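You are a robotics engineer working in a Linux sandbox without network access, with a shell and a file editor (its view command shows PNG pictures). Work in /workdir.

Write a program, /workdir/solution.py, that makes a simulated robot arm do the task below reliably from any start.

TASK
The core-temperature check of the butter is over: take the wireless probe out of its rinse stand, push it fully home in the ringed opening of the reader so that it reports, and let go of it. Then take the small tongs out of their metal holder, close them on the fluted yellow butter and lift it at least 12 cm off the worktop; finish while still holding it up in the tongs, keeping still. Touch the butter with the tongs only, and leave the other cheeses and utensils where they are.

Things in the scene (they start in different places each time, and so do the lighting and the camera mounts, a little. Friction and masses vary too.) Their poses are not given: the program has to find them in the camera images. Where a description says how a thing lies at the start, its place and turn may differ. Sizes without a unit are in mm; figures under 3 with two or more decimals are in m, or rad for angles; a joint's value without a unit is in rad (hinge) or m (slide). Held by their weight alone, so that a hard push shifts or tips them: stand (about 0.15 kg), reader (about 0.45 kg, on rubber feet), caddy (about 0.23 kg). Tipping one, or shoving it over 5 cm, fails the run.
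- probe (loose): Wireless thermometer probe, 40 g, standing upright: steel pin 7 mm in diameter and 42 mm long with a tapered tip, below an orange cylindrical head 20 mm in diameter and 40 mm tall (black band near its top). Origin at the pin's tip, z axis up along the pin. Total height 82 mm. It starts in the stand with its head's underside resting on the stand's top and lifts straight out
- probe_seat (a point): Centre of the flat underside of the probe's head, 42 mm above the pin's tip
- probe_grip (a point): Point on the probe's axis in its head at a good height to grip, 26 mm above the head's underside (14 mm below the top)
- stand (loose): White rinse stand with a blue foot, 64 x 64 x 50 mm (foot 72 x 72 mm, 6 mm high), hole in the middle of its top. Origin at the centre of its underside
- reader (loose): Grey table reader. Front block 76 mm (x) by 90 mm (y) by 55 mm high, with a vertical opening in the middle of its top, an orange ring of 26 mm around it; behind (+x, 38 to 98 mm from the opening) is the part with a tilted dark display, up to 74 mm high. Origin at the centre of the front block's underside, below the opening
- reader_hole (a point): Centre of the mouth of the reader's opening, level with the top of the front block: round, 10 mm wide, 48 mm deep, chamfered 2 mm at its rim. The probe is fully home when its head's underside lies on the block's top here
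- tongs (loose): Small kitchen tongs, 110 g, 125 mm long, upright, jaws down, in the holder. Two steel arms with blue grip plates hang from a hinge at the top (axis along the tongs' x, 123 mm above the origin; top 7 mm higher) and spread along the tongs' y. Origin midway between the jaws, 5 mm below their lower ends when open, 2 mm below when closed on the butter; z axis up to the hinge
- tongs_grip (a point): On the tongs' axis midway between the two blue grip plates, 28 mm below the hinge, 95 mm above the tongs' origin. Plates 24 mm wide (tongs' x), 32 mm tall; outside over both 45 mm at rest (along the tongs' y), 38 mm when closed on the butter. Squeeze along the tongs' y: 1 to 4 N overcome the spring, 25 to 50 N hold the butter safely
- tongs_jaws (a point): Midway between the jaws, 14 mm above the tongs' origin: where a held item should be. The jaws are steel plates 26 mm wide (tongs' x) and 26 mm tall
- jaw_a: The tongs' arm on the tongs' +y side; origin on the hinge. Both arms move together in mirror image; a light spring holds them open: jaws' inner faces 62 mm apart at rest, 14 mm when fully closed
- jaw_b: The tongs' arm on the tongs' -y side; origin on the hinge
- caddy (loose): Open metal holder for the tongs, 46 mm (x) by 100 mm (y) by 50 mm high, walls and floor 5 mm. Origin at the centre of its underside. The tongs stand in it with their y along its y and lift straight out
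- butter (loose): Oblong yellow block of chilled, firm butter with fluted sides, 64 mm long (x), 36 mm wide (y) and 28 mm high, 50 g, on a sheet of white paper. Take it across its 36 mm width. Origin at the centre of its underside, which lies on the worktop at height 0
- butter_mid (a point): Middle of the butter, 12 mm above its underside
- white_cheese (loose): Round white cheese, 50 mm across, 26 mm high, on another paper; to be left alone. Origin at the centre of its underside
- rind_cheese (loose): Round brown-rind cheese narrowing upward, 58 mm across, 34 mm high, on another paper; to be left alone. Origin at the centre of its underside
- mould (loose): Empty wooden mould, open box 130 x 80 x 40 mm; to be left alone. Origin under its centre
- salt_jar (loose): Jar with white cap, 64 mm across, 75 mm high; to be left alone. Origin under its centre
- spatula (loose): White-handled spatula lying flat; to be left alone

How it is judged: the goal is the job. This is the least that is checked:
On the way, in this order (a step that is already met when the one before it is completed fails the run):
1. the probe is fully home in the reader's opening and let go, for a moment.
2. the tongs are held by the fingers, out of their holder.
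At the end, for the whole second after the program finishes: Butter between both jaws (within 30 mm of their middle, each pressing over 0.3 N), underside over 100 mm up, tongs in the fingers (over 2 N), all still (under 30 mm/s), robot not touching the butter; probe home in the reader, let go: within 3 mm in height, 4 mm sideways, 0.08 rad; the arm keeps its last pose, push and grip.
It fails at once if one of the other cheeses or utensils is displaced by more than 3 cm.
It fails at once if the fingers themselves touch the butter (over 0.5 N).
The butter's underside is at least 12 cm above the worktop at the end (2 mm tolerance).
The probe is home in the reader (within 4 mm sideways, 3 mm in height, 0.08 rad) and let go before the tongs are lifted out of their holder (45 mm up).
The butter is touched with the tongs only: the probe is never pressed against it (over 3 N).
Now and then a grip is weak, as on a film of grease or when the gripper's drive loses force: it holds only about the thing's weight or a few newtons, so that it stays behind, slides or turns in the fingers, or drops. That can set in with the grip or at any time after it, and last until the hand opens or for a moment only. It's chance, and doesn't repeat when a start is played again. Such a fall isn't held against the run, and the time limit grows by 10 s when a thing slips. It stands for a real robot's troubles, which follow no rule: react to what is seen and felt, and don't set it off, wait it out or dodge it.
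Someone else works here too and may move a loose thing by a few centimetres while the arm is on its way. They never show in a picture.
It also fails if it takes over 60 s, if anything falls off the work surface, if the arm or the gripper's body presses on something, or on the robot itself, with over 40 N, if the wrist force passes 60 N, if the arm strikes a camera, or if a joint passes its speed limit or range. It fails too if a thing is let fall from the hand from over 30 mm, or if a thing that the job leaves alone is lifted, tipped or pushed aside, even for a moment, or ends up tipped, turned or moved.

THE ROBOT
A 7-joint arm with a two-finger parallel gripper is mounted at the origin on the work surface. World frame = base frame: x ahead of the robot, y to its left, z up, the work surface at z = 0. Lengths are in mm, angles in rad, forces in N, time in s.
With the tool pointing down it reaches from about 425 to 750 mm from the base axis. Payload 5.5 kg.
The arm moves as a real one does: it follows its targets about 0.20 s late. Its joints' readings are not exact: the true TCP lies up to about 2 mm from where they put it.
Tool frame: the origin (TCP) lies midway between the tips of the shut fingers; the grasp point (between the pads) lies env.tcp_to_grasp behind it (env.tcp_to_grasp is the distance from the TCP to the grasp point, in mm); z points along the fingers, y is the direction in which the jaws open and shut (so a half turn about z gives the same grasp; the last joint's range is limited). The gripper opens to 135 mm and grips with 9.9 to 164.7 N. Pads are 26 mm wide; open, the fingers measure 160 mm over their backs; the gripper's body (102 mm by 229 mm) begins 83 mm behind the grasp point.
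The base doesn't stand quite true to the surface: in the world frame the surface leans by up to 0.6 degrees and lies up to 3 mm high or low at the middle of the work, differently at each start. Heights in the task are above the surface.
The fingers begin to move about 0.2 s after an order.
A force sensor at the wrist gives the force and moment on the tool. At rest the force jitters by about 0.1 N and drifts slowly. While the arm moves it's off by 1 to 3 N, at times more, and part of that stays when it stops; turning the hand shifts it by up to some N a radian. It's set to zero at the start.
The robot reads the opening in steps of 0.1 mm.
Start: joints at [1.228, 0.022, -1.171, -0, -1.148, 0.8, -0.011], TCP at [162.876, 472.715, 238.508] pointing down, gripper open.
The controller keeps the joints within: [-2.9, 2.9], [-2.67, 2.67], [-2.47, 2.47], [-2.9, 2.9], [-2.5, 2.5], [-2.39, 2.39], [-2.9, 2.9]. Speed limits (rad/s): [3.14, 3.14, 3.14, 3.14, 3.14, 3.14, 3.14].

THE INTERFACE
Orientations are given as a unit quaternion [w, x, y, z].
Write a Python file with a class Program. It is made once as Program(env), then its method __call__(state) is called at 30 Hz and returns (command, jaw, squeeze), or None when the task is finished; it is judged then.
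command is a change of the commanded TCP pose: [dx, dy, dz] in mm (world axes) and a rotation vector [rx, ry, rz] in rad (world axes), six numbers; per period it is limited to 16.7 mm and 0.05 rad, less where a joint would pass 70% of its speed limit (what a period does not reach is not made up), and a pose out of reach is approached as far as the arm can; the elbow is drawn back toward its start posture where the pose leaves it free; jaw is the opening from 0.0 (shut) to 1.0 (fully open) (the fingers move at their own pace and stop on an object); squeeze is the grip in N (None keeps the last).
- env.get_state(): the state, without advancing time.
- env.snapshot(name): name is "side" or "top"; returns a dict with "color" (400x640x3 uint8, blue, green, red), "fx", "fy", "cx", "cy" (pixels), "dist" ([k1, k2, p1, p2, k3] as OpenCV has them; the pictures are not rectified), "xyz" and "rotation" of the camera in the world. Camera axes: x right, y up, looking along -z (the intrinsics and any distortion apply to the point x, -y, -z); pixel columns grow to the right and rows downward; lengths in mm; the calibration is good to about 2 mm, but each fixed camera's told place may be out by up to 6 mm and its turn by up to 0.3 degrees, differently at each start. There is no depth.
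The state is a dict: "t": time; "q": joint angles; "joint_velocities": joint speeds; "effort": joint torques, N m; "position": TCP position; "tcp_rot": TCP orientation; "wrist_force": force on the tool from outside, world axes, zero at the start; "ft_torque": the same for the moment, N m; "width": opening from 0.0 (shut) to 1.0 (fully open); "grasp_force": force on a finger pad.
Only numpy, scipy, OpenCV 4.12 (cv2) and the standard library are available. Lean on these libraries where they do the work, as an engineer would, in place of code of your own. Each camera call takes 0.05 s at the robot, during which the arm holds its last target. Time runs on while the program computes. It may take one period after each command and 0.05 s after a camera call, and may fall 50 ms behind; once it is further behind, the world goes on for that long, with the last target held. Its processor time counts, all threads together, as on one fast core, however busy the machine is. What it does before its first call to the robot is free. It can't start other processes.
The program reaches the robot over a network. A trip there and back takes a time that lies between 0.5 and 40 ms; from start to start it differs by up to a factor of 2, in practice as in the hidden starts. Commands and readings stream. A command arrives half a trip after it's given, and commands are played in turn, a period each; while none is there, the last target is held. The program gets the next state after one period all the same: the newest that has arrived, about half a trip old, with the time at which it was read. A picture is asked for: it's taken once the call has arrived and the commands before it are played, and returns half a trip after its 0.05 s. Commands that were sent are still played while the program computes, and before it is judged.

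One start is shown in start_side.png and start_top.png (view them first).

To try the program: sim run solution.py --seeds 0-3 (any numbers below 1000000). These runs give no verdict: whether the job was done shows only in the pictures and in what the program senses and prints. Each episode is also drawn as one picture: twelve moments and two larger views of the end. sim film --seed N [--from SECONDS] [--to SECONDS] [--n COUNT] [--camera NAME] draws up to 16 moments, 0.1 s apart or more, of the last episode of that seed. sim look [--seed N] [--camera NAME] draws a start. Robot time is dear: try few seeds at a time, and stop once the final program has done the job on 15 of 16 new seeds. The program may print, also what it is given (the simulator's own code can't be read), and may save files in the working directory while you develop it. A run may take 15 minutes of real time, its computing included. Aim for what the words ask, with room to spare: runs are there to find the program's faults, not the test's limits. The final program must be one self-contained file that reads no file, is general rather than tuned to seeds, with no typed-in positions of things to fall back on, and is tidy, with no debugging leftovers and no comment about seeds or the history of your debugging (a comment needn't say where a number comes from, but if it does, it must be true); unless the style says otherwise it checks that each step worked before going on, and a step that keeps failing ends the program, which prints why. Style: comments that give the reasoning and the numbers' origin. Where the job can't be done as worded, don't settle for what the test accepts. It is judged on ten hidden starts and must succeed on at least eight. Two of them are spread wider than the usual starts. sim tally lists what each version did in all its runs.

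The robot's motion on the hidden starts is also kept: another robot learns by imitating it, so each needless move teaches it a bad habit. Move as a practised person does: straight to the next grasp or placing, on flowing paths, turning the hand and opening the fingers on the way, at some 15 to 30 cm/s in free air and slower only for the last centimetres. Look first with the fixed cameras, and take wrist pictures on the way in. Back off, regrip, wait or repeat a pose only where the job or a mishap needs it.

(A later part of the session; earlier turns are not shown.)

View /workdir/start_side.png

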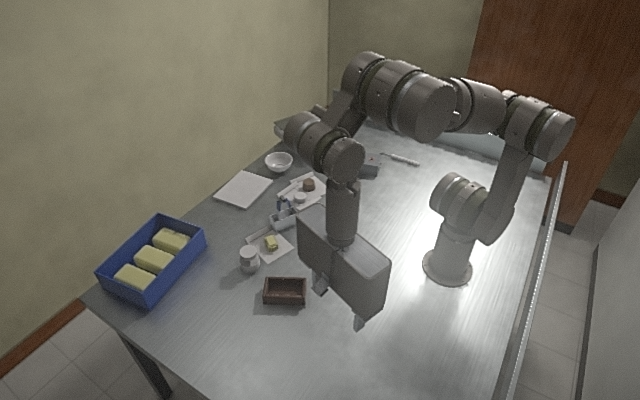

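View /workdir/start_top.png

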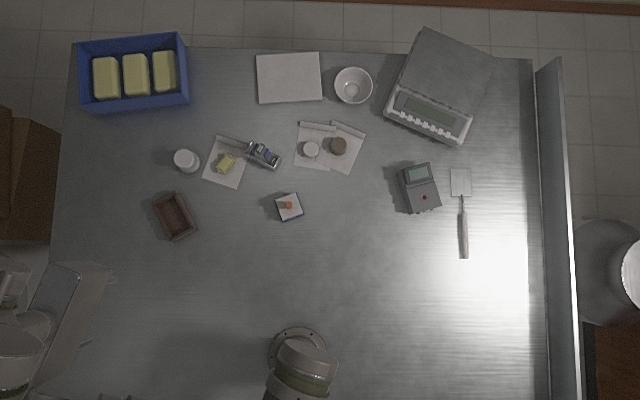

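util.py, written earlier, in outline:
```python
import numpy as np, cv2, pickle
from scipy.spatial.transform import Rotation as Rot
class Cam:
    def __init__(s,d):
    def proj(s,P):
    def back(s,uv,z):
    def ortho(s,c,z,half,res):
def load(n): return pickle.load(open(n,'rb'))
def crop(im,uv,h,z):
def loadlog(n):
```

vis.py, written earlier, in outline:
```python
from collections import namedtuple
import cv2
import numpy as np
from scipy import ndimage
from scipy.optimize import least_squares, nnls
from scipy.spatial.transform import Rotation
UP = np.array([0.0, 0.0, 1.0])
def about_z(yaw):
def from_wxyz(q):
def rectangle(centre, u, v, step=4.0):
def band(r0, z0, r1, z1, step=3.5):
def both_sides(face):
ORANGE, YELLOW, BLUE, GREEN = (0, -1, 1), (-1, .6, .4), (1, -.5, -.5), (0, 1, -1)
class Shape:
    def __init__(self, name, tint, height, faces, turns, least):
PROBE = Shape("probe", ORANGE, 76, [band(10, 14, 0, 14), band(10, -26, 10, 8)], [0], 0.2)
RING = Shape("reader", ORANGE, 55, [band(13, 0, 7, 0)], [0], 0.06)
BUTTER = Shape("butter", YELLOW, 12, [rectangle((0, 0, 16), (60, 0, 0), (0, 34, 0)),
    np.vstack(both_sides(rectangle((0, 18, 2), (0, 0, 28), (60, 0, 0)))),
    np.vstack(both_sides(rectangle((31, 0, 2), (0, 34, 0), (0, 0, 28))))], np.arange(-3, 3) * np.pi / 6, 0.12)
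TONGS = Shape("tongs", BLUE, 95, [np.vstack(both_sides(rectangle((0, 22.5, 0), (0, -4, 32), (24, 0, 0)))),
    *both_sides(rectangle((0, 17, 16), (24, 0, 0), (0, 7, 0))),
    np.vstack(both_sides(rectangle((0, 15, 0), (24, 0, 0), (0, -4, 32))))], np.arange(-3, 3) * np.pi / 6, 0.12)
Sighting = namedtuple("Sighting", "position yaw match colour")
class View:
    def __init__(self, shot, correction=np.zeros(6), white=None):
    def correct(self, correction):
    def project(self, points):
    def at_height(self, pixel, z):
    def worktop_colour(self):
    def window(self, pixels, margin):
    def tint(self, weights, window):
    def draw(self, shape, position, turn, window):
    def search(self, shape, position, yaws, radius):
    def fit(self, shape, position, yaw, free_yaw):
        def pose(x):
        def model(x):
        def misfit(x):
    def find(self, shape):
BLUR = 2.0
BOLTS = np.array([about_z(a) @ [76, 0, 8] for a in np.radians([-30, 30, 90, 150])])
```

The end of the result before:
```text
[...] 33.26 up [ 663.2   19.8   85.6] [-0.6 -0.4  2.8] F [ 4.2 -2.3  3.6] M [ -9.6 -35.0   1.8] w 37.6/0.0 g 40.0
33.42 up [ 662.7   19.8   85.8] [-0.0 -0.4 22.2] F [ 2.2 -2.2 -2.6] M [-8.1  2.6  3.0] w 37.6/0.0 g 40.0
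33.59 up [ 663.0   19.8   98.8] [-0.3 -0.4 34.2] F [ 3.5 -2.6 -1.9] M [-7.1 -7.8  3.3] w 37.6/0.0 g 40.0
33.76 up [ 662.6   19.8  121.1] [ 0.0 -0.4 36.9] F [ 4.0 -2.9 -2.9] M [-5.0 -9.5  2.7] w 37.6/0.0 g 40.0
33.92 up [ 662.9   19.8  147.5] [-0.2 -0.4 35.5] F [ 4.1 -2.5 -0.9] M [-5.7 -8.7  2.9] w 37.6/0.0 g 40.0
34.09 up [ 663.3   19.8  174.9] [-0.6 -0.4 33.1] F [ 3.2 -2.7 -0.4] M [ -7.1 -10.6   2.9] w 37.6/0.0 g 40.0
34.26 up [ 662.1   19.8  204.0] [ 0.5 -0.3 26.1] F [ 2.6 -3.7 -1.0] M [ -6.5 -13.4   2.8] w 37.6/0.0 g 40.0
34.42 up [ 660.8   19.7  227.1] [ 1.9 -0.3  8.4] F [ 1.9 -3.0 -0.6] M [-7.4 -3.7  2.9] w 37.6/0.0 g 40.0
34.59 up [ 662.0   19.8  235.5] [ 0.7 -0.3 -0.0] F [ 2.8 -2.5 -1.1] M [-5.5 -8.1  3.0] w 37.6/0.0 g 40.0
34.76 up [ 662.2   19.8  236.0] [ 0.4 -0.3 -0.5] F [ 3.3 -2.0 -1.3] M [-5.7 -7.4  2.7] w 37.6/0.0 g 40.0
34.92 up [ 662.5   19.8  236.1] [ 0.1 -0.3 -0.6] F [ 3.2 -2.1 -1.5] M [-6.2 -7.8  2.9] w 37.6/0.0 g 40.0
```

```bash
cd /workdir; cp data/ex.pkl data/ex0.pkl; cat > t4.py <<'E'
from util import *
L,F=loadlog('data/ex0.pkl')
T=dict(toprobe=(501,-109,76),grip=(501,-109,76),lift=(427,-207,55),carry=(427,-207,55),insert=(427,-207,55),release=(427,-207,55),totongs=(470,229,95),griptongs=(470,229,95),lifttongs=(470,229,150),up=(662,19,150))
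for c in ('side','top'):
  o=[]
  for n,st,d,tag in F:
    if n!=c or not tag: continue
    C=Cam(d); P=np.array(T.get(tag,(662,19,12))); dd=st['position']-P
    if np.hypot(*dd[:2])>330: continue
    im=crop(C.im,C.proj(P),40,4); cv2.putText(im,'%s d%.0f z%.0f'%(tag,np.hypot(*dd[:2]),dd[2]),(3,15),0,.55,(0,255,255)); o.append(im)
  o+=[o[0]*0]*(-len(o)%6)
  cv2.imwrite(f'/tmp/{c}.png',np.vstack([np.hstack(o[i:i+6]) for i in range(0,len(o),6)]))
show(L,15.6,15.95); show(L,18.4,19); show(L,32.3,32.7)
for l in L[::60]: print(np.round(l['q'],2).tolist())
E
python3 t4.py
```

View /tmp/side.png

View /tmp/top.png

```text
15.61 insert [ 427.0 -206.9   71.0] [-0.0 -0.1 -3.2] F [ 3.7 -3.7 -0.4] M [-11.0  -9.4   3.1] w 19.4/0.0 g 20.0
15.64 insert [ 427.0 -206.9   70.6] [-0.1 -0.1 -3.2] F [ 4.0 -3.8 -0.4] M [-9.6 -9.0  3.9] w 19.4/0.0 g 20.0
15.68 insert [ 427.0 -206.9   70.2] [-0.0 -0.1 -3.2] F [ 4.1 -3.6 -0.5] M [-9.2 -8.2  5.0] w 19.4/0.0 g 20.0
15.71 insert [ 427.0 -206.9   69.8] [-0.0 -0.1 -3.2] F [ 3.9 -3.3  0.1] M [-10.6  -8.8   4.0] w 19.4/0.0 g 20.0
15.74 insert [ 427.0 -206.9   69.6] [-0.1 -0.0  0.0] F [ 2.3 -2.3 11.5] M [ 20.6  35.3   4.5] w 19.4/0.0 g 20.0
15.78 insert [ 427.1 -207.0   69.6] [-0.1 -0.0  0.0] F [ 1.3 -1.8 15.4] M [ 30.3  52.3   3.8] w 19.4/0.0 g 20.0
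15.81 insert [ 427.1 -207.0   69.6] [-0.1 -0.0  0.1] F [ 0.7 -1.6 18.1] M [ 41.4  66.7   4.5] w 19.4/0.0 g 20.0
15.84 insert [ 427.1 -207.0   69.6] [-0.1 -0.0  0.1] F [ 0.6 -1.3 17.8] M [ 44.0  69.4   4.0] w 19.4/0.0 g 20.0
15.88 insert [ 427.1 -207.0   69.6] [-0.2 -0.0  0.1] F [ 0.6 -1.5 18.1] M [ 43.7  69.7   4.1] w 19.4/0.0 g 20.0
15.91 insert [ 427.1 -207.0   69.6] [-0.1 -0.0  0.1] F [ 0.5 -1.2 17.9] M [ 43.1  69.6   4.4] w 19.4/0.0 g 20.0
15.94 insert [ 427.1 -207.0   69.6] [-0.1 -0.0  0.1] F [ 0.6 -1.3 17.9] M [ 42.9  69.8   4.4] w 19.4/0.0 g 20.0
18.43 totongs [ 432.0 -147.1  163.5] [ 6.1 52.1 -3.8] F [ 1.8 -3.7  0.9] M [-18.3  -5.5   4.5] w 70.0/70.0 g 0.0
18.46 totongs [ 432.9 -140.3  163.6] [ 6.1 53.5 -3.8] F [ 2.8 -4.7 -0.1] M [-17.5 -10.1   4.2] w 70.0/70.0 g 0.0
18.49 totongs [ 433.8 -133.0  163.6] [ 6.0 54.5 -3.8] F [ 3.1 -4.3 -0.2] M [-15.0  -9.7   4.0] w 70.0/70.0 g 0.0
18.52 totongs [ 434.7 -125.5  163.6] [ 5.9 55.3 -3.8] F [ 2.9 -4.5 -0.3] M [-15.0  -9.7   4.3] w 70.0/70.0 g 0.0
18.66 totongs [437.6 -97.0 163.7] [ 3.9 35.2 -3.9] F [ 4.1 -2.0 -0.7] M [  9.4 -12.6   4.8] w 70.0/70.0 g 0.0
18.69 totongs [438.0 -92.3 163.7] [ 4.3 38.8 -3.9] F [ 3.2 -3.4 -0.4] M [-8.9 -8.3  4.3] w 70.0/70.0 g 0.0
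18.73 totongs [438.4 -87.9 163.7] [ 4.7 42.6 -3.9] F [ 3.3 -4.2  0.0] M [-18.1  -6.2   4.4] w 70.0/70.0 g 0.0
18.76 totongs [438.9 -83.0 163.7] [ 5.1 46.0 -3.9] F [ 3.4 -5.0  1.1] M [-21.4  -7.8   3.3] w 70.0/70.0 g 0.0
18.79 totongs [439.5 -77.5 163.7] [ 5.3 48.8 -3.9] F [ 3.7 -4.7  1.3] M [-21.0  -7.5   4.1] w 70.0/70.0 g 0.0
18.82 totongs [440.1 -71.5 163.7] [ 5.5 51.0 -3.9] F [ 2.9 -1.9  0.1] M [-20.0  -8.2   4.1] w 70.0/70.0 g 0.0
18.86 totongs [440.9 -64.9 163.7] [ 5.6 52.7 -3.9] F [ 3.5 -2.5 -0.6] M [-18.9  -9.4   4.9] w 70.0/70.0 g 0.0
18.89 totongs [441.6 -57.8 163.7] [ 5.6 54.0 -3.9] F [ 3.9 -4.0  0.1] M [-18.7  -9.6   4.4] w 70.0/70.0 g 0.0
18.93 totongs [442.4 -50.4 163.7] [ 5.6 54.9 -3.9] F [ 4.4 -4.4 -0.1] M [-16.3  -9.7   4.9] w 70.0/70.0 g 0.0
18.96 totongs [443.3 -42.8 163.7] [ 5.7 55.6 -3.9] F [ 3.8 -3.2 -0.1] M [-16.2 -12.4   3.2] w 70.0/70.0 g 0.0
32.32 close [ 663.2   19.8   86.2] [-0.6 -0.4 -0.7] F [ 3.2 -2.3 -1.1] M [-6.8 -9.3  2.4] w 42.5/0.0 g 1.6
32.35 close [ 663.2   19.8   86.1] [-0.6 -0.4 -0.6] F [ 2.8 -2.1 -1.1] M [-6.1 -8.5  1.9] w 42.5/0.0 g 1.6
32.38 close [ 663.2   19.8   86.1] [-0.6 -0.4 -0.6] F [ 3.0 -2.2 -1.1] M [-6.8 -8.5  2.5] w 42.5/0.0 g 1.6
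32.42 close [ 663.2   19.8   86.1] [-0.6 -0.4 -0.6] F [ 2.9 -2.2 -0.9] M [-6.5 -7.8  2.5] w 42.5/0.0 g 1.6
32.45 close [ 663.3   19.8   86.1] [-0.6 -0.4 -0.6] F [ 3.1 -2.2 -1.1] M [-7.0 -7.5  1.5] w 42.5/0.0 g 1.6
32.48 close [ 663.3   19.8   86.0] [-0.6 -0.4 -0.5] F [ 3.0 -2.1 -0.8] M [-5.9 -7.6  3.0] w 40.2/0.0 g 1.8
32.52 close [ 663.3   19.8   86.0] [-0.6 -0.4 -0.5] F [ 2.9 -2.4 -0.4] M [-11.2  -4.9   2.6] w 37.6/0.0 g 40.0
32.55 close [ 663.3   19.8   86.0] [-0.6 -0.4 -0.5] F [ 2.9 -2.4 -0.2] M [-10.4  -2.8   2.8] w 37.6/0.0 g 40.0
32.58 close [ 663.3   19.8   86.0] [-0.6 -0.4 -0.5] F [ 2.9 -2.1  0.1] M [-9.7 -1.9  2.8] w 37.6/0.0 g 40.0
32.62 close [ 663.3   19.8   86.0] [-0.6 -0.4 -0.5] F [ 2.9 -2.4  0.3] M [-9.3 -1.7  3.6] w 37.6/0.0 g 40.0
32.65 close [ 663.3   19.8   86.0] [-0.6 -0.4 -0.5] F [ 2.8 -2.4  0.7] M [-8.7 -1.5  2.3] w 37.6/0.0 g 40.0
32.68 close [ 663.3   19.8   86.0] [-0.6 -0.4 -0.5] F [ 2.8 -2.4  1.0] M [-10.0  -1.6   3.8] w 37.6/0.0 g 40.0
[1.23, 0.02, -1.17, 0.0, -1.15, 0.8, -0.01]
[0.29, -0.31, -1.56, 0.0, -1.29, 0.6, -0.19]
[-0.22, 0.04, -1.4, 0.0, -1.09, 0.61, -0.22]
[-0.22, 0.06, -1.49, 0.0, -1.06, 0.52, -0.22]
[-0.46, -0.07, -1.48, 0.0, -1.14, 0.59, -0.46]
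[-0.46, -0.07, -1.51, 0.0, -1.13, 0.56, -0.46]
[-0.46, -0.06, -1.56, 0.0, -1.12, 0.52, -0.46]
[-0.46, -0.05, -1.59, 0.0, -1.1, 0.5, -0.46]
[-0.31, -0.12, -1.46, -0.0, -1.18, 0.63, -0.25]
[0.44, 0.07, -1.29, 0.0, -1.09, 0.69, 0.76]
[0.44, 0.08, -1.43, -0.0, -1.06, 0.57, 0.76]
[0.44, 0.08, -1.43, -0.0, -1.06, 0.57, 0.76]
[0.44, 0.07, -1.22, -0.0, -1.1, 0.75, 0.76]
[0.02, 0.47, -0.81, 0.0, -0.9, 0.95, -0.28]
[0.02, 0.48, -1.0, 0.0, -0.89, 0.78, -0.28]
[0.02, 0.48, -0.77, 0.0, -0.9, 0.99, -0.28]
```

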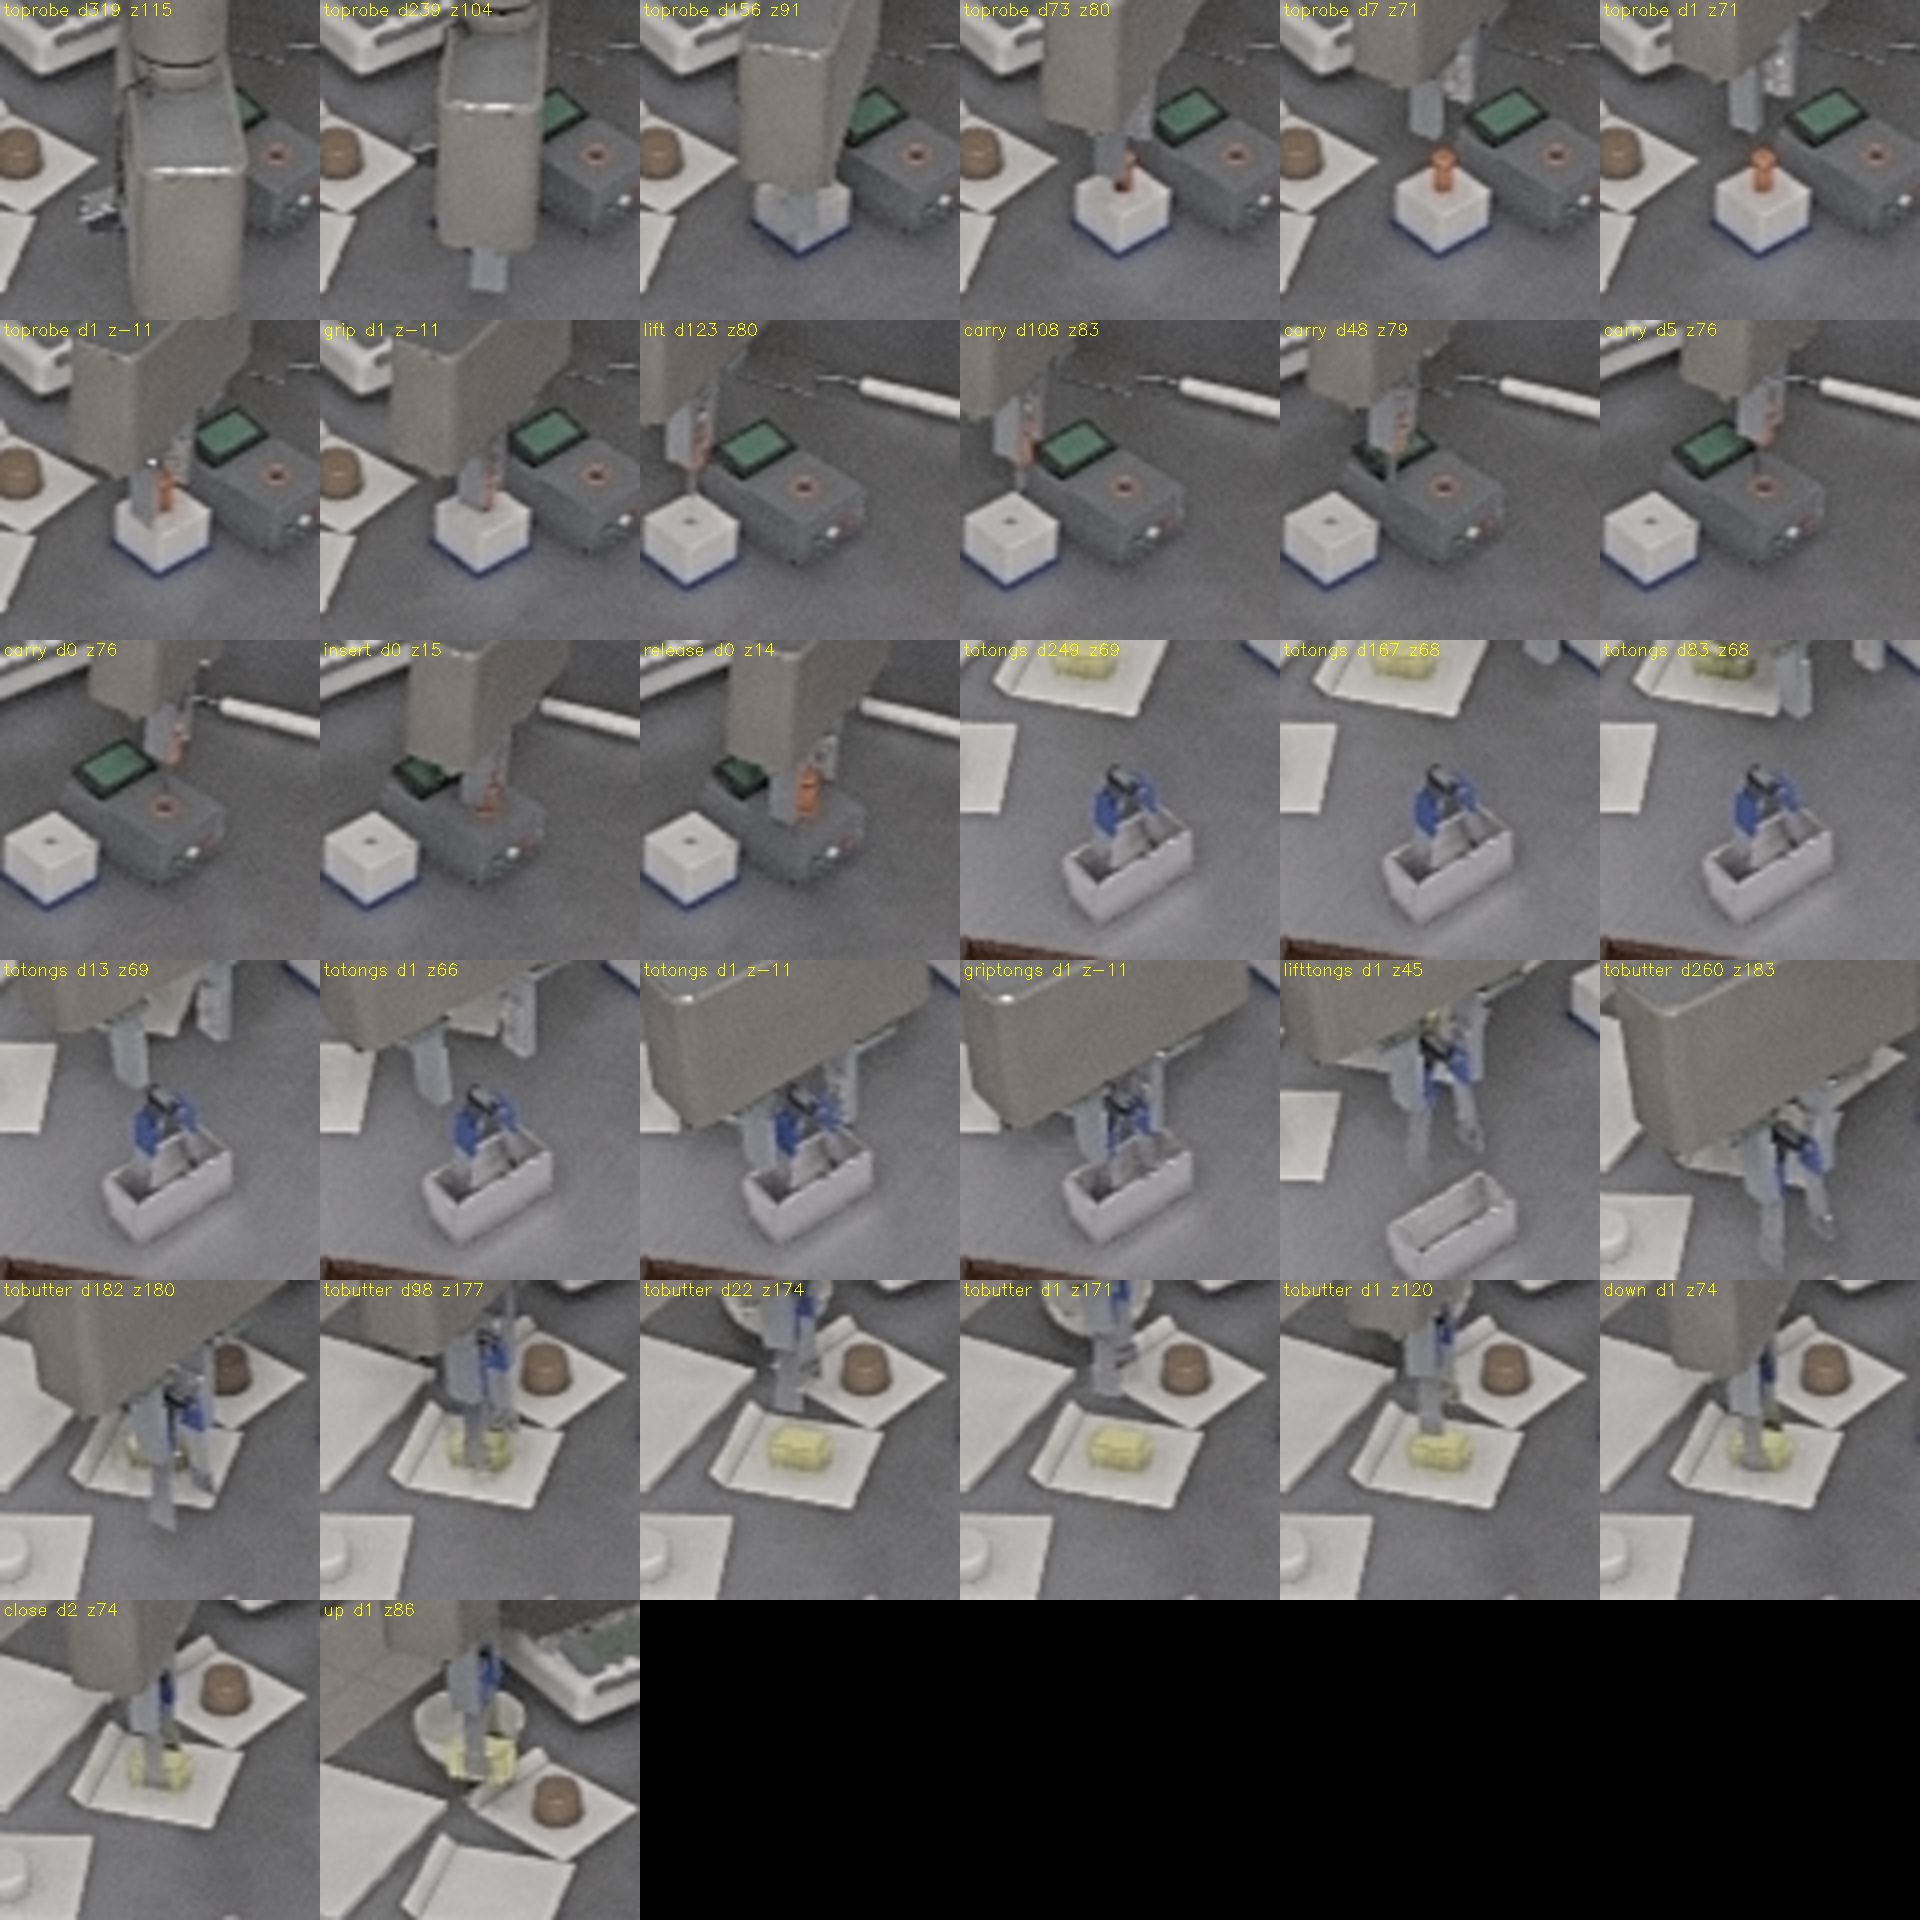

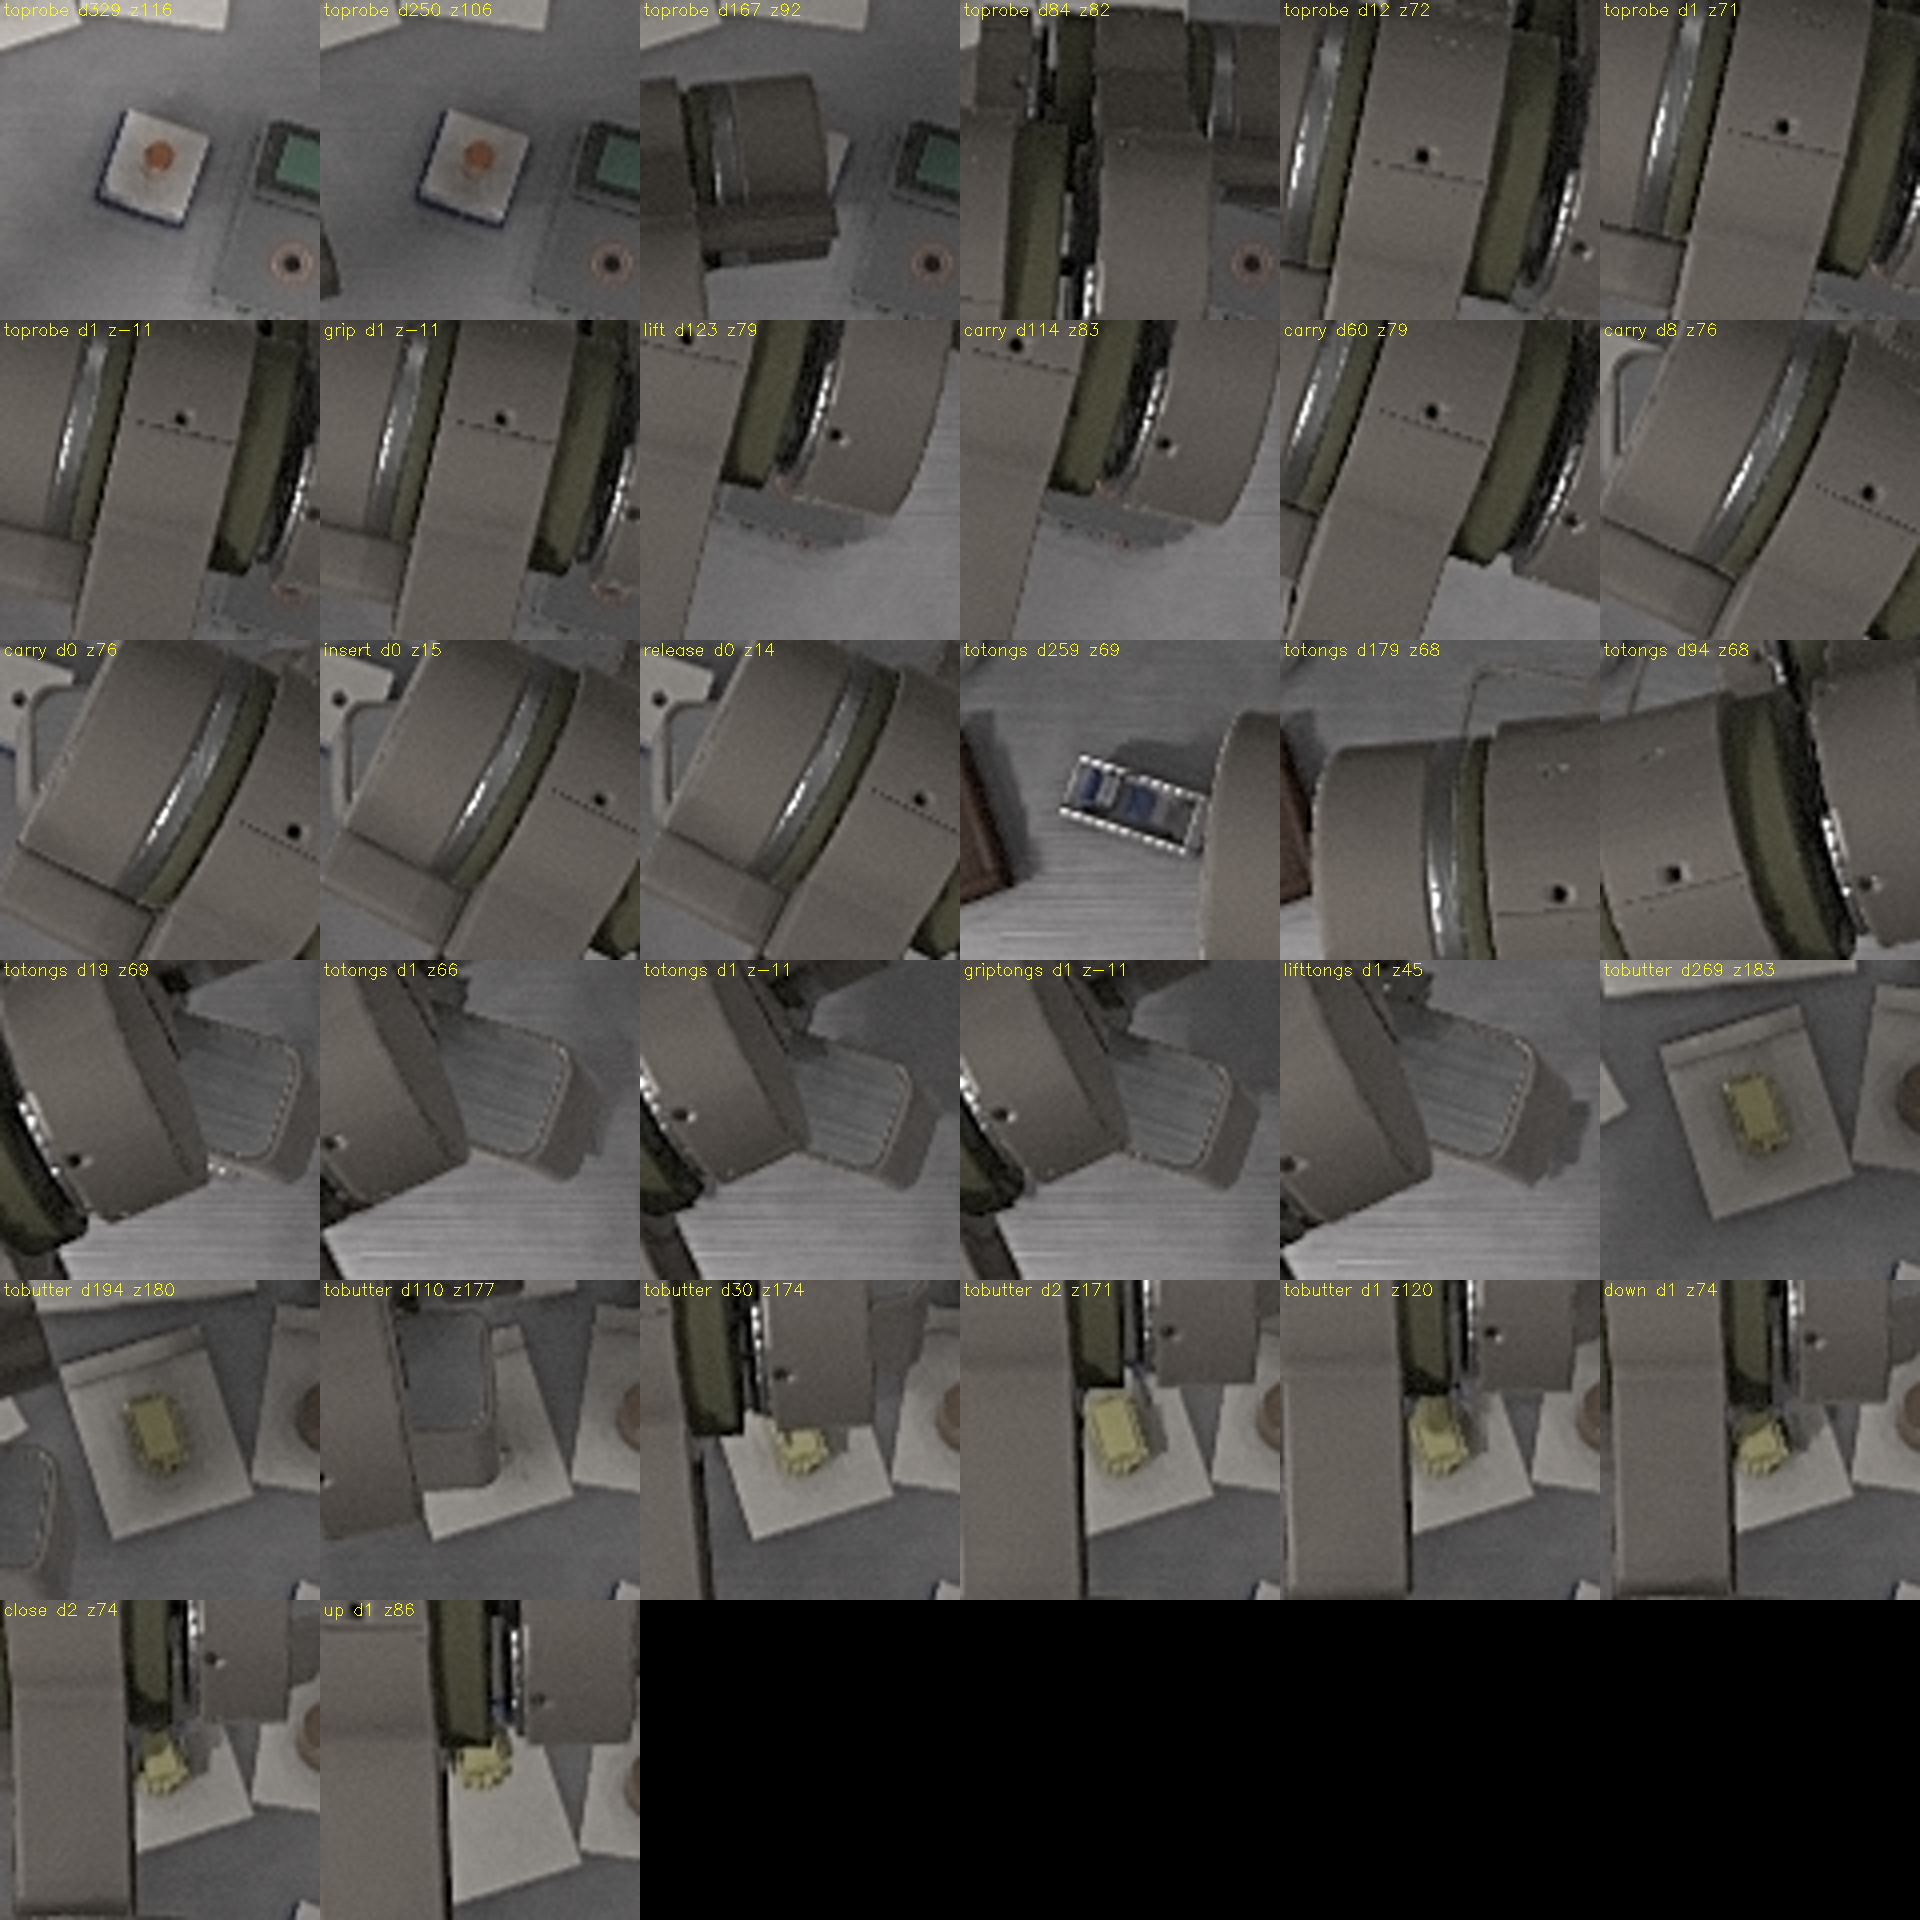

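```bash
cd /workdir; cat > t5.py <<'E'
from vis import *
import vis,pickle,time
from util import loadlog
np.set_printoptions(precision=2,suppress=True,linewidth=200)
V=[]
D=[pickle.load(open(f'data/cap{s}.pkl','rb')) for s in range(4)]
for s in range(12):
    shot=dict(D[min(s,3) if s<4 else 1]['top'][0]); shot['color']=cv2.imread(f'looks/top_{s}.png')
    v=View(shot); v.white=v.worktop_colour()
    P,T,B=(max(v.find(sh),key=lambda f:f.match**4*f.colour) for sh in (PROBE,TONGS,BUTTER))
    H=max([f for f in v.find(RING) if np.linalg.norm((f.position-P.position)[:2])>40],key=lambda f:f.match)
    V.append((v,P,H,T,B))
for ro,ri in ((13,7),(15,7),(15,11),(16,10),(17,7),(17,12),(18,9),(14,12)):
    sh=Shape('r',ORANGE,55,[band(ro,0,ri,0)],[0],0)
    print(ro,ri,np.mean([v.fit(sh,H.position,0,False).match for v,P,H,T,B in V]))
sh=Shape('r',ORANGE,55,[band(16,0,10,0)],[0],0)
for v,P,H,T,B in V:
    f=v.fit(sh,H.position,0,False); px=v.project(f.position)[0]
    g=v.image.mean(2).astype(np.float32)
    for _ in range(5):
        p=cv2.getRectSubPix(g,(7,7),tuple(px)); w=(np.median(p)*.9-p).clip(0); px=px+np.array(ndimage.center_of_mass(w))[::-1]-3
    def hue(f):
        c=cv2.getRectSubPix(v.image,(3,3),tuple(v.project(f.position)[0])).mean((0,1))/v.white; return c/c.mean()
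    print(v.at_height(px,55)-f.position, p[3,3]/np.median(p),f.colour,hue(B),B.colour,P.colour,T.colour,T.match)
L,F=loadlog('data/ex0.pkl')
v=View(F[1][2]); wh=v.worktop_colour()
px,_,_=find_bolts(v,BOLTS[1:]); sg=np.r_[[3]*3,[.003]*3]
def res(x): v.correct(x*sg); return np.r_[(v.project(BOLTS[1:])-px).mean(0)/.15,x]
c=least_squares(res,np.zeros(6)).x*sg
K=[(PROBE,(501.3,-109,76),0),(sh,(426.9,-207,55),0),(TONGS,(470.6,229.5,95),-.317),(BUTTER,(662.7,19.4,12),.303)]
for n,st,d,tag in F:
    if n!='side': continue
    v=View(d,c,wh); o=''; t=time.process_time()
    for s,p,y in K:
        p=np.array(p); f=v.fit(s,*v.search(s,p,[y],60),len(s.turns)>1); o+=' | %5.1f %5.1f %3.0f m%.2f c%.2f'%(*(f.position-p)[:2],np.degrees(f.yaw-y),f.match,f.colour)
    print('%9s'%tag,o,round(time.process_time()-t,3))
E
OMP_NUM_THREADS=1 python3 t5.py
```

```text
13 7 0.8235400830306016
15 7 0.920341030802201
15 11 0.9755760527929612
16 10 0.9749204862920443
17 7 0.9635731071491754
17 12 0.9106325122728115
18 9 0.9573396093756261
14 12 0.9757406411935469
[-0.89  0.46  0.  ] 0.49426404 0.09265316821424617 [0.78 1.1  1.12] 0.23681009235232298 0.2683578228780363 0.23990922511192198 0.9803861596041715
[-0.51  0.64  0.  ] 0.24077135 0.10406835863234289 [0.79 1.09 1.13] 0.2331249312913125 0.3024049384207957 0.3428699139885305 0.981810660739582
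[0.48 1.22 0.  ] 0.24454933 0.09985753854840339 [0.79 1.09 1.11] 0.2517115525750044 0.28324291443790595 0.15048678602003288 0.9927177392025932
[1.03 1.14 0.  ] 0.31166118 0.10245918375509704 [0.79 1.11 1.1 ] 0.24643064261454087 0.3046454759853268 0.22351794893353324 0.9799498060831717
[-0.44  0.66  0.  ] 0.28937048 0.11528663458630012 [0.79 1.11 1.1 ] 0.25634994547684326 0.3308141694580696 0.2972554973200139 0.9758280814029826
[-0.1   0.85  0.  ] 0.2661656 0.12291212178525876 [0.77 1.12 1.11] 0.2429343518331316 0.2993436135869867 0.2885735177285647 0.9827988166971731
[-1.9  -0.02  0.  ] 0.51049465 0.08570574694189399 [0.8  1.11 1.09] 0.17761262712151912 0.24703490989757768 0.23795080497104448 0.9363160219384885
[0.61 0.8  0.  ] 0.16578999 0.1149480762430517 [0.81 1.08 1.11] 0.24934963995406034 0.2791587941961332 0.3254393365245585 0.9903771104333337
[-0.33 -0.21  0.  ] 0.25181636 0.09464624370819881 [0.78 1.1  1.13] 0.23278711651829798 0.28605091799211274 0.3407336264888413 0.9816556488225563
[0.43 0.87 0.  ] 0.36341974 0.09402753672045117 [0.79 1.09 1.13] 0.2573434068629712 0.29744246781457473 0.2174100504586775 0.9757034695245016
[-0.79  0.14  0.  ] 0.7891465 0.08858110954081579 [0.78 1.09 1.13] 0.198956760138579 0.2645869428206639 0.2207616270232787 0.9640155293855964
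[-1.11  0.32  0.  ] 0.2067472 0.12165310978930972 [0.79 1.09 1.12] 0.19785063859230181 0.3307978523714777 0.3695207101131026 0.9581496340662107
           |  63.9 -83.4   0 m0.33 c0.02 |   2.5   6.7   0 m0.65 c0.08 |   6.5  -4.5  26 m0.96 c0.42 |  -6.5   8.6  -5 m0.98 c0.27 0.025
  toprobe  |  61.4 -86.0   0 m0.31 c0.02 |   0.7   7.4   0 m0.56 c0.06 |   0.1  -4.6   9 m0.96 c0.43 |  -6.5   8.6  -5 m0.98 c0.27 0.022
  toprobe  | -13.2  25.5   0 m0.31 c0.02 |  -0.4   4.6   0 m0.77 c0.10 |  -4.4  -4.7  -6 m0.98 c0.45 |  -6.7   8.7  -5 m0.98 c0.27 0.025
  toprobe  |  -6.9  12.9   0 m0.41 c0.02 |  -1.6   3.1   0 m0.95 c0.12 |  -4.7  -4.9  -7 m0.98 c0.44 |  -6.7   8.7  -4 m0.98 c0.27 0.024
  toprobe  |  -1.3  57.1   0 m0.24 c0.01 |  -1.8   4.1   0 m0.95 c0.12 |  -4.9  -4.8  -7 m0.98 c0.44 |  -6.8   8.8  -5 m0.98 c0.27 0.02
  toprobe  |  47.1 -16.4   0 m0.46 c0.02 |  -2.0   4.0   0 m0.92 c0.12 |  -4.7  -4.8  -7 m0.98 c0.43 |  -6.9   8.8  -5 m0.98 c0.27 0.023
  toprobe  |  31.6 -24.6   0 m0.47 c0.03 |  -2.9   3.2   0 m0.97 c0.13 |  -5.0  -4.7  -7 m0.98 c0.44 |  -6.5   8.5  -5 m0.98 c0.27 0.021
  toprobe  |  46.2 -16.2   0 m0.40 c0.03 |  -2.8   3.1   0 m0.97 c0.13 |  -4.9  -4.8  -7 m0.98 c0.44 |  -6.6   8.8  -5 m0.98 c0.27 0.024
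  toprobe  |  -9.2   5.5   0 m0.89 c0.13 |  -2.7   2.9   0 m0.96 c0.13 |  -4.8  -4.7  -7 m0.98 c0.44 |  -6.6   8.6  -5 m0.98 c0.27 0.022
  toprobe  |  -2.8   4.3   0 m0.99 c0.29 |  -2.9   3.1   0 m0.96 c0.13 |  -4.7  -4.8  -7 m0.98 c0.45 |  -6.7   8.8  -5 m0.98 c0.27 0.022
  toprobe  |  -2.7   4.1   0 m0.99 c0.30 |  -3.0   3.0   0 m0.97 c0.13 |  -4.7  -4.9  -7 m0.98 c0.45 |  -6.8   8.9  -5 m0.98 c0.27 0.022
  toprobe  |  -5.7   1.8   0 m0.95 c0.19 |  -2.8   3.3   0 m0.96 c0.13 |  -4.9  -4.9  -7 m0.98 c0.45 |  -6.8   8.8  -5 m0.98 c0.27 0.021
     grip  | -10.3   2.1   0 m0.83 c0.09 |  -2.8   3.2   0 m0.96 c0.13 |  -4.8  -4.8  -7 m0.98 c0.45 |  -6.7   8.6  -5 m0.98 c0.27 0.02
     lift  |  32.5 -74.6   0 m0.85 c0.15 |  -2.9   3.4   0 m0.96 c0.13 |  -4.8  -4.9  -7 m0.98 c0.45 |  -6.5   8.6  -4 m0.98 c0.27 0.021
    carry  |  31.4 -88.1   0 m0.73 c0.17 |  -3.1   3.0   0 m0.96 c0.13 |  -4.7  -4.9  -7 m0.98 c0.45 |  -6.7   8.8  -5 m0.98 c0.27 0.021
    carry  |  -3.1 -137.0   0 m0.61 c0.11 |  -2.6   3.3   0 m0.97 c0.13 |  -4.9  -4.8  -7 m0.98 c0.45 |  -6.6   8.8  -4 m0.98 c0.27 0.024
    carry  | -26.1  39.9   0 m0.28 c0.02 |  -2.8   3.2   0 m0.96 c0.13 |  -4.7  -4.9  -7 m0.98 c0.45 |  -6.5   8.4  -4 m0.98 c0.27 0.02
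    carry  | -26.2  41.5   0 m0.26 c0.01 |  -2.8   3.2   0 m0.97 c0.13 |  -4.9  -4.8  -7 m0.98 c0.44 |  -6.5   8.5  -4 m0.98 c0.27 0.019
   insert  | -29.6  37.7   0 m0.26 c0.01 |  -5.9  -1.0   0 m0.72 c0.14 |  -4.8  -4.8  -7 m0.98 c0.44 |  -6.7   8.6  -4 m0.98 c0.27 0.024
  release  | -27.6  43.6   0 m0.27 c0.01 |   3.2 -16.6   0 m0.60 c0.27 |  -4.8  -4.8  -7 m0.98 c0.44 |  -6.7   8.6  -5 m0.98 c0.27 0.022
  totongs  | -28.8  38.9   0 m0.31 c0.02 |   6.6 -16.6   0 m0.64 c0.39 |  -4.7  -5.0  -7 m0.98 c0.45 |  -6.7   8.6  -5 m0.98 c0.27 0.023
  totongs  | -27.3  41.1   0 m0.28 c0.02 |   7.1 -18.0   0 m0.60 c0.38 |  -4.8  -4.8  -7 m0.98 c0.44 |  -6.7   8.7  -5 m0.98 c0.27 0.024
  totongs  | -30.9  41.2   0 m0.35 c0.02 |   6.6 -16.8   0 m0.63 c0.38 |  -4.8  -4.7  -7 m0.98 c0.44 |  -6.7   8.7  -4 m0.98 c0.27 0.021
  totongs  | -29.9  39.5   0 m0.26 c0.02 |   6.5 -16.6   0 m0.63 c0.38 |  -4.8  -4.8  -7 m0.98 c0.44 |  -6.6   8.6  -4 m0.98 c0.27 0.022
  totongs  | -11.0  17.9   0 m0.24 c0.01 |   6.5 -16.7   0 m0.63 c0.38 |  -4.9  -4.7  -7 m0.98 c0.44 |   1.5  -3.8 -22 m0.92 c0.21 0.021
  totongs  | -20.4  41.0   0 m0.27 c0.02 |   6.5 -16.9   0 m0.62 c0.37 |  -4.8  -4.7  -7 m0.98 c0.43 |  28.1  32.6   3 m0.39 c0.05 0.023
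  totongs  | -25.7  40.8   0 m0.30 c0.02 |   6.6 -17.0   0 m0.62 c0.38 |  -4.8  -4.8  -7 m0.98 c0.44 |  28.4  51.0   5 m0.28 c0.04 0.022
  totongs  |  52.0  46.9   0 m0.55 c0.04 |   6.3 -16.7   0 m0.63 c0.37 |  -5.0  -4.8  -7 m0.95 c0.41 | -11.7  73.8  46 m0.22 c0.03 0.023
griptongs  |  48.4  54.8   0 m0.54 c0.03 |   6.3 -16.7   0 m0.63 c0.37 |  -7.4   0.4   5 m0.93 c0.27 | -17.7  46.8  48 m0.22 c0.03 0.021
lifttongs  | -29.3  34.1   0 m0.29 c0.01 |   6.5 -16.7   0 m0.63 c0.38 |  62.0 -93.4  -3 m0.96 c0.32 |  20.2 -20.5  -8 m0.26 c0.10 0.026
 tobutter  | -27.4  38.2   0 m0.30 c0.01 |   6.5 -16.8   0 m0.62 c0.37 |  50.8  -6.5 -24 m0.50 c0.03 |  68.4  16.5   5 m0.39 c0.05 0.025
 tobutter  | -27.1  39.7   0 m0.30 c0.02 |   6.6 -16.7   0 m0.63 c0.38 |  87.7 -50.1  -2 m0.30 c0.04 |  38.5  28.6 -29 m0.54 c0.11 0.025
 tobutter  | -25.3  39.4   0 m0.29 c0.02 |   6.6 -17.0   0 m0.63 c0.38 |   6.0 -20.1   6 m0.18 c0.01 |   4.3  13.1  17 m0.74 c0.23 0.026
 tobutter  | -24.5  38.4   0 m0.28 c0.02 |   6.6 -16.9   0 m0.63 c0.38 |   8.3  -6.9  16 m0.44 c0.02 |  -6.5   8.2  -4 m0.98 c0.27 0.024
 tobutter  | -26.6  40.6   0 m0.32 c0.01 |   6.6 -16.8   0 m0.63 c0.38 |  22.7 -15.9  16 m0.31 c0.01 |  -6.7   8.4  -5 m0.98 c0.27 0.023
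 tobutter  | -27.1  37.6   0 m0.29 c0.01 |   6.5 -16.6   0 m0.63 c0.38 |  36.1 -26.7  28 m0.36 c0.01 | -10.5  15.2  17 m0.97 c0.26 0.028
     down  | -26.8  41.5   0 m0.29 c0.01 |   6.5 -16.7   0 m0.62 c0.38 |  55.9 -41.7  29 m0.33 c0.02 |   6.2  13.4  22 m0.84 c0.28 0.036
    close  | -29.0  35.1   0 m0.29 c0.02 |   6.5 -16.8   0 m0.63 c0.38 |  53.0 -29.7  26 m0.44 c0.03 |   5.5  12.8  22 m0.84 c0.25 0.028
       up  | -27.7  38.8   0 m0.28 c0.02 |   6.4 -16.8   0 m0.63 c0.38 |  93.9 -34.9  11 m0.28 c0.02 |  17.5  22.0  -0 m0.43 c0.02 0.02
```

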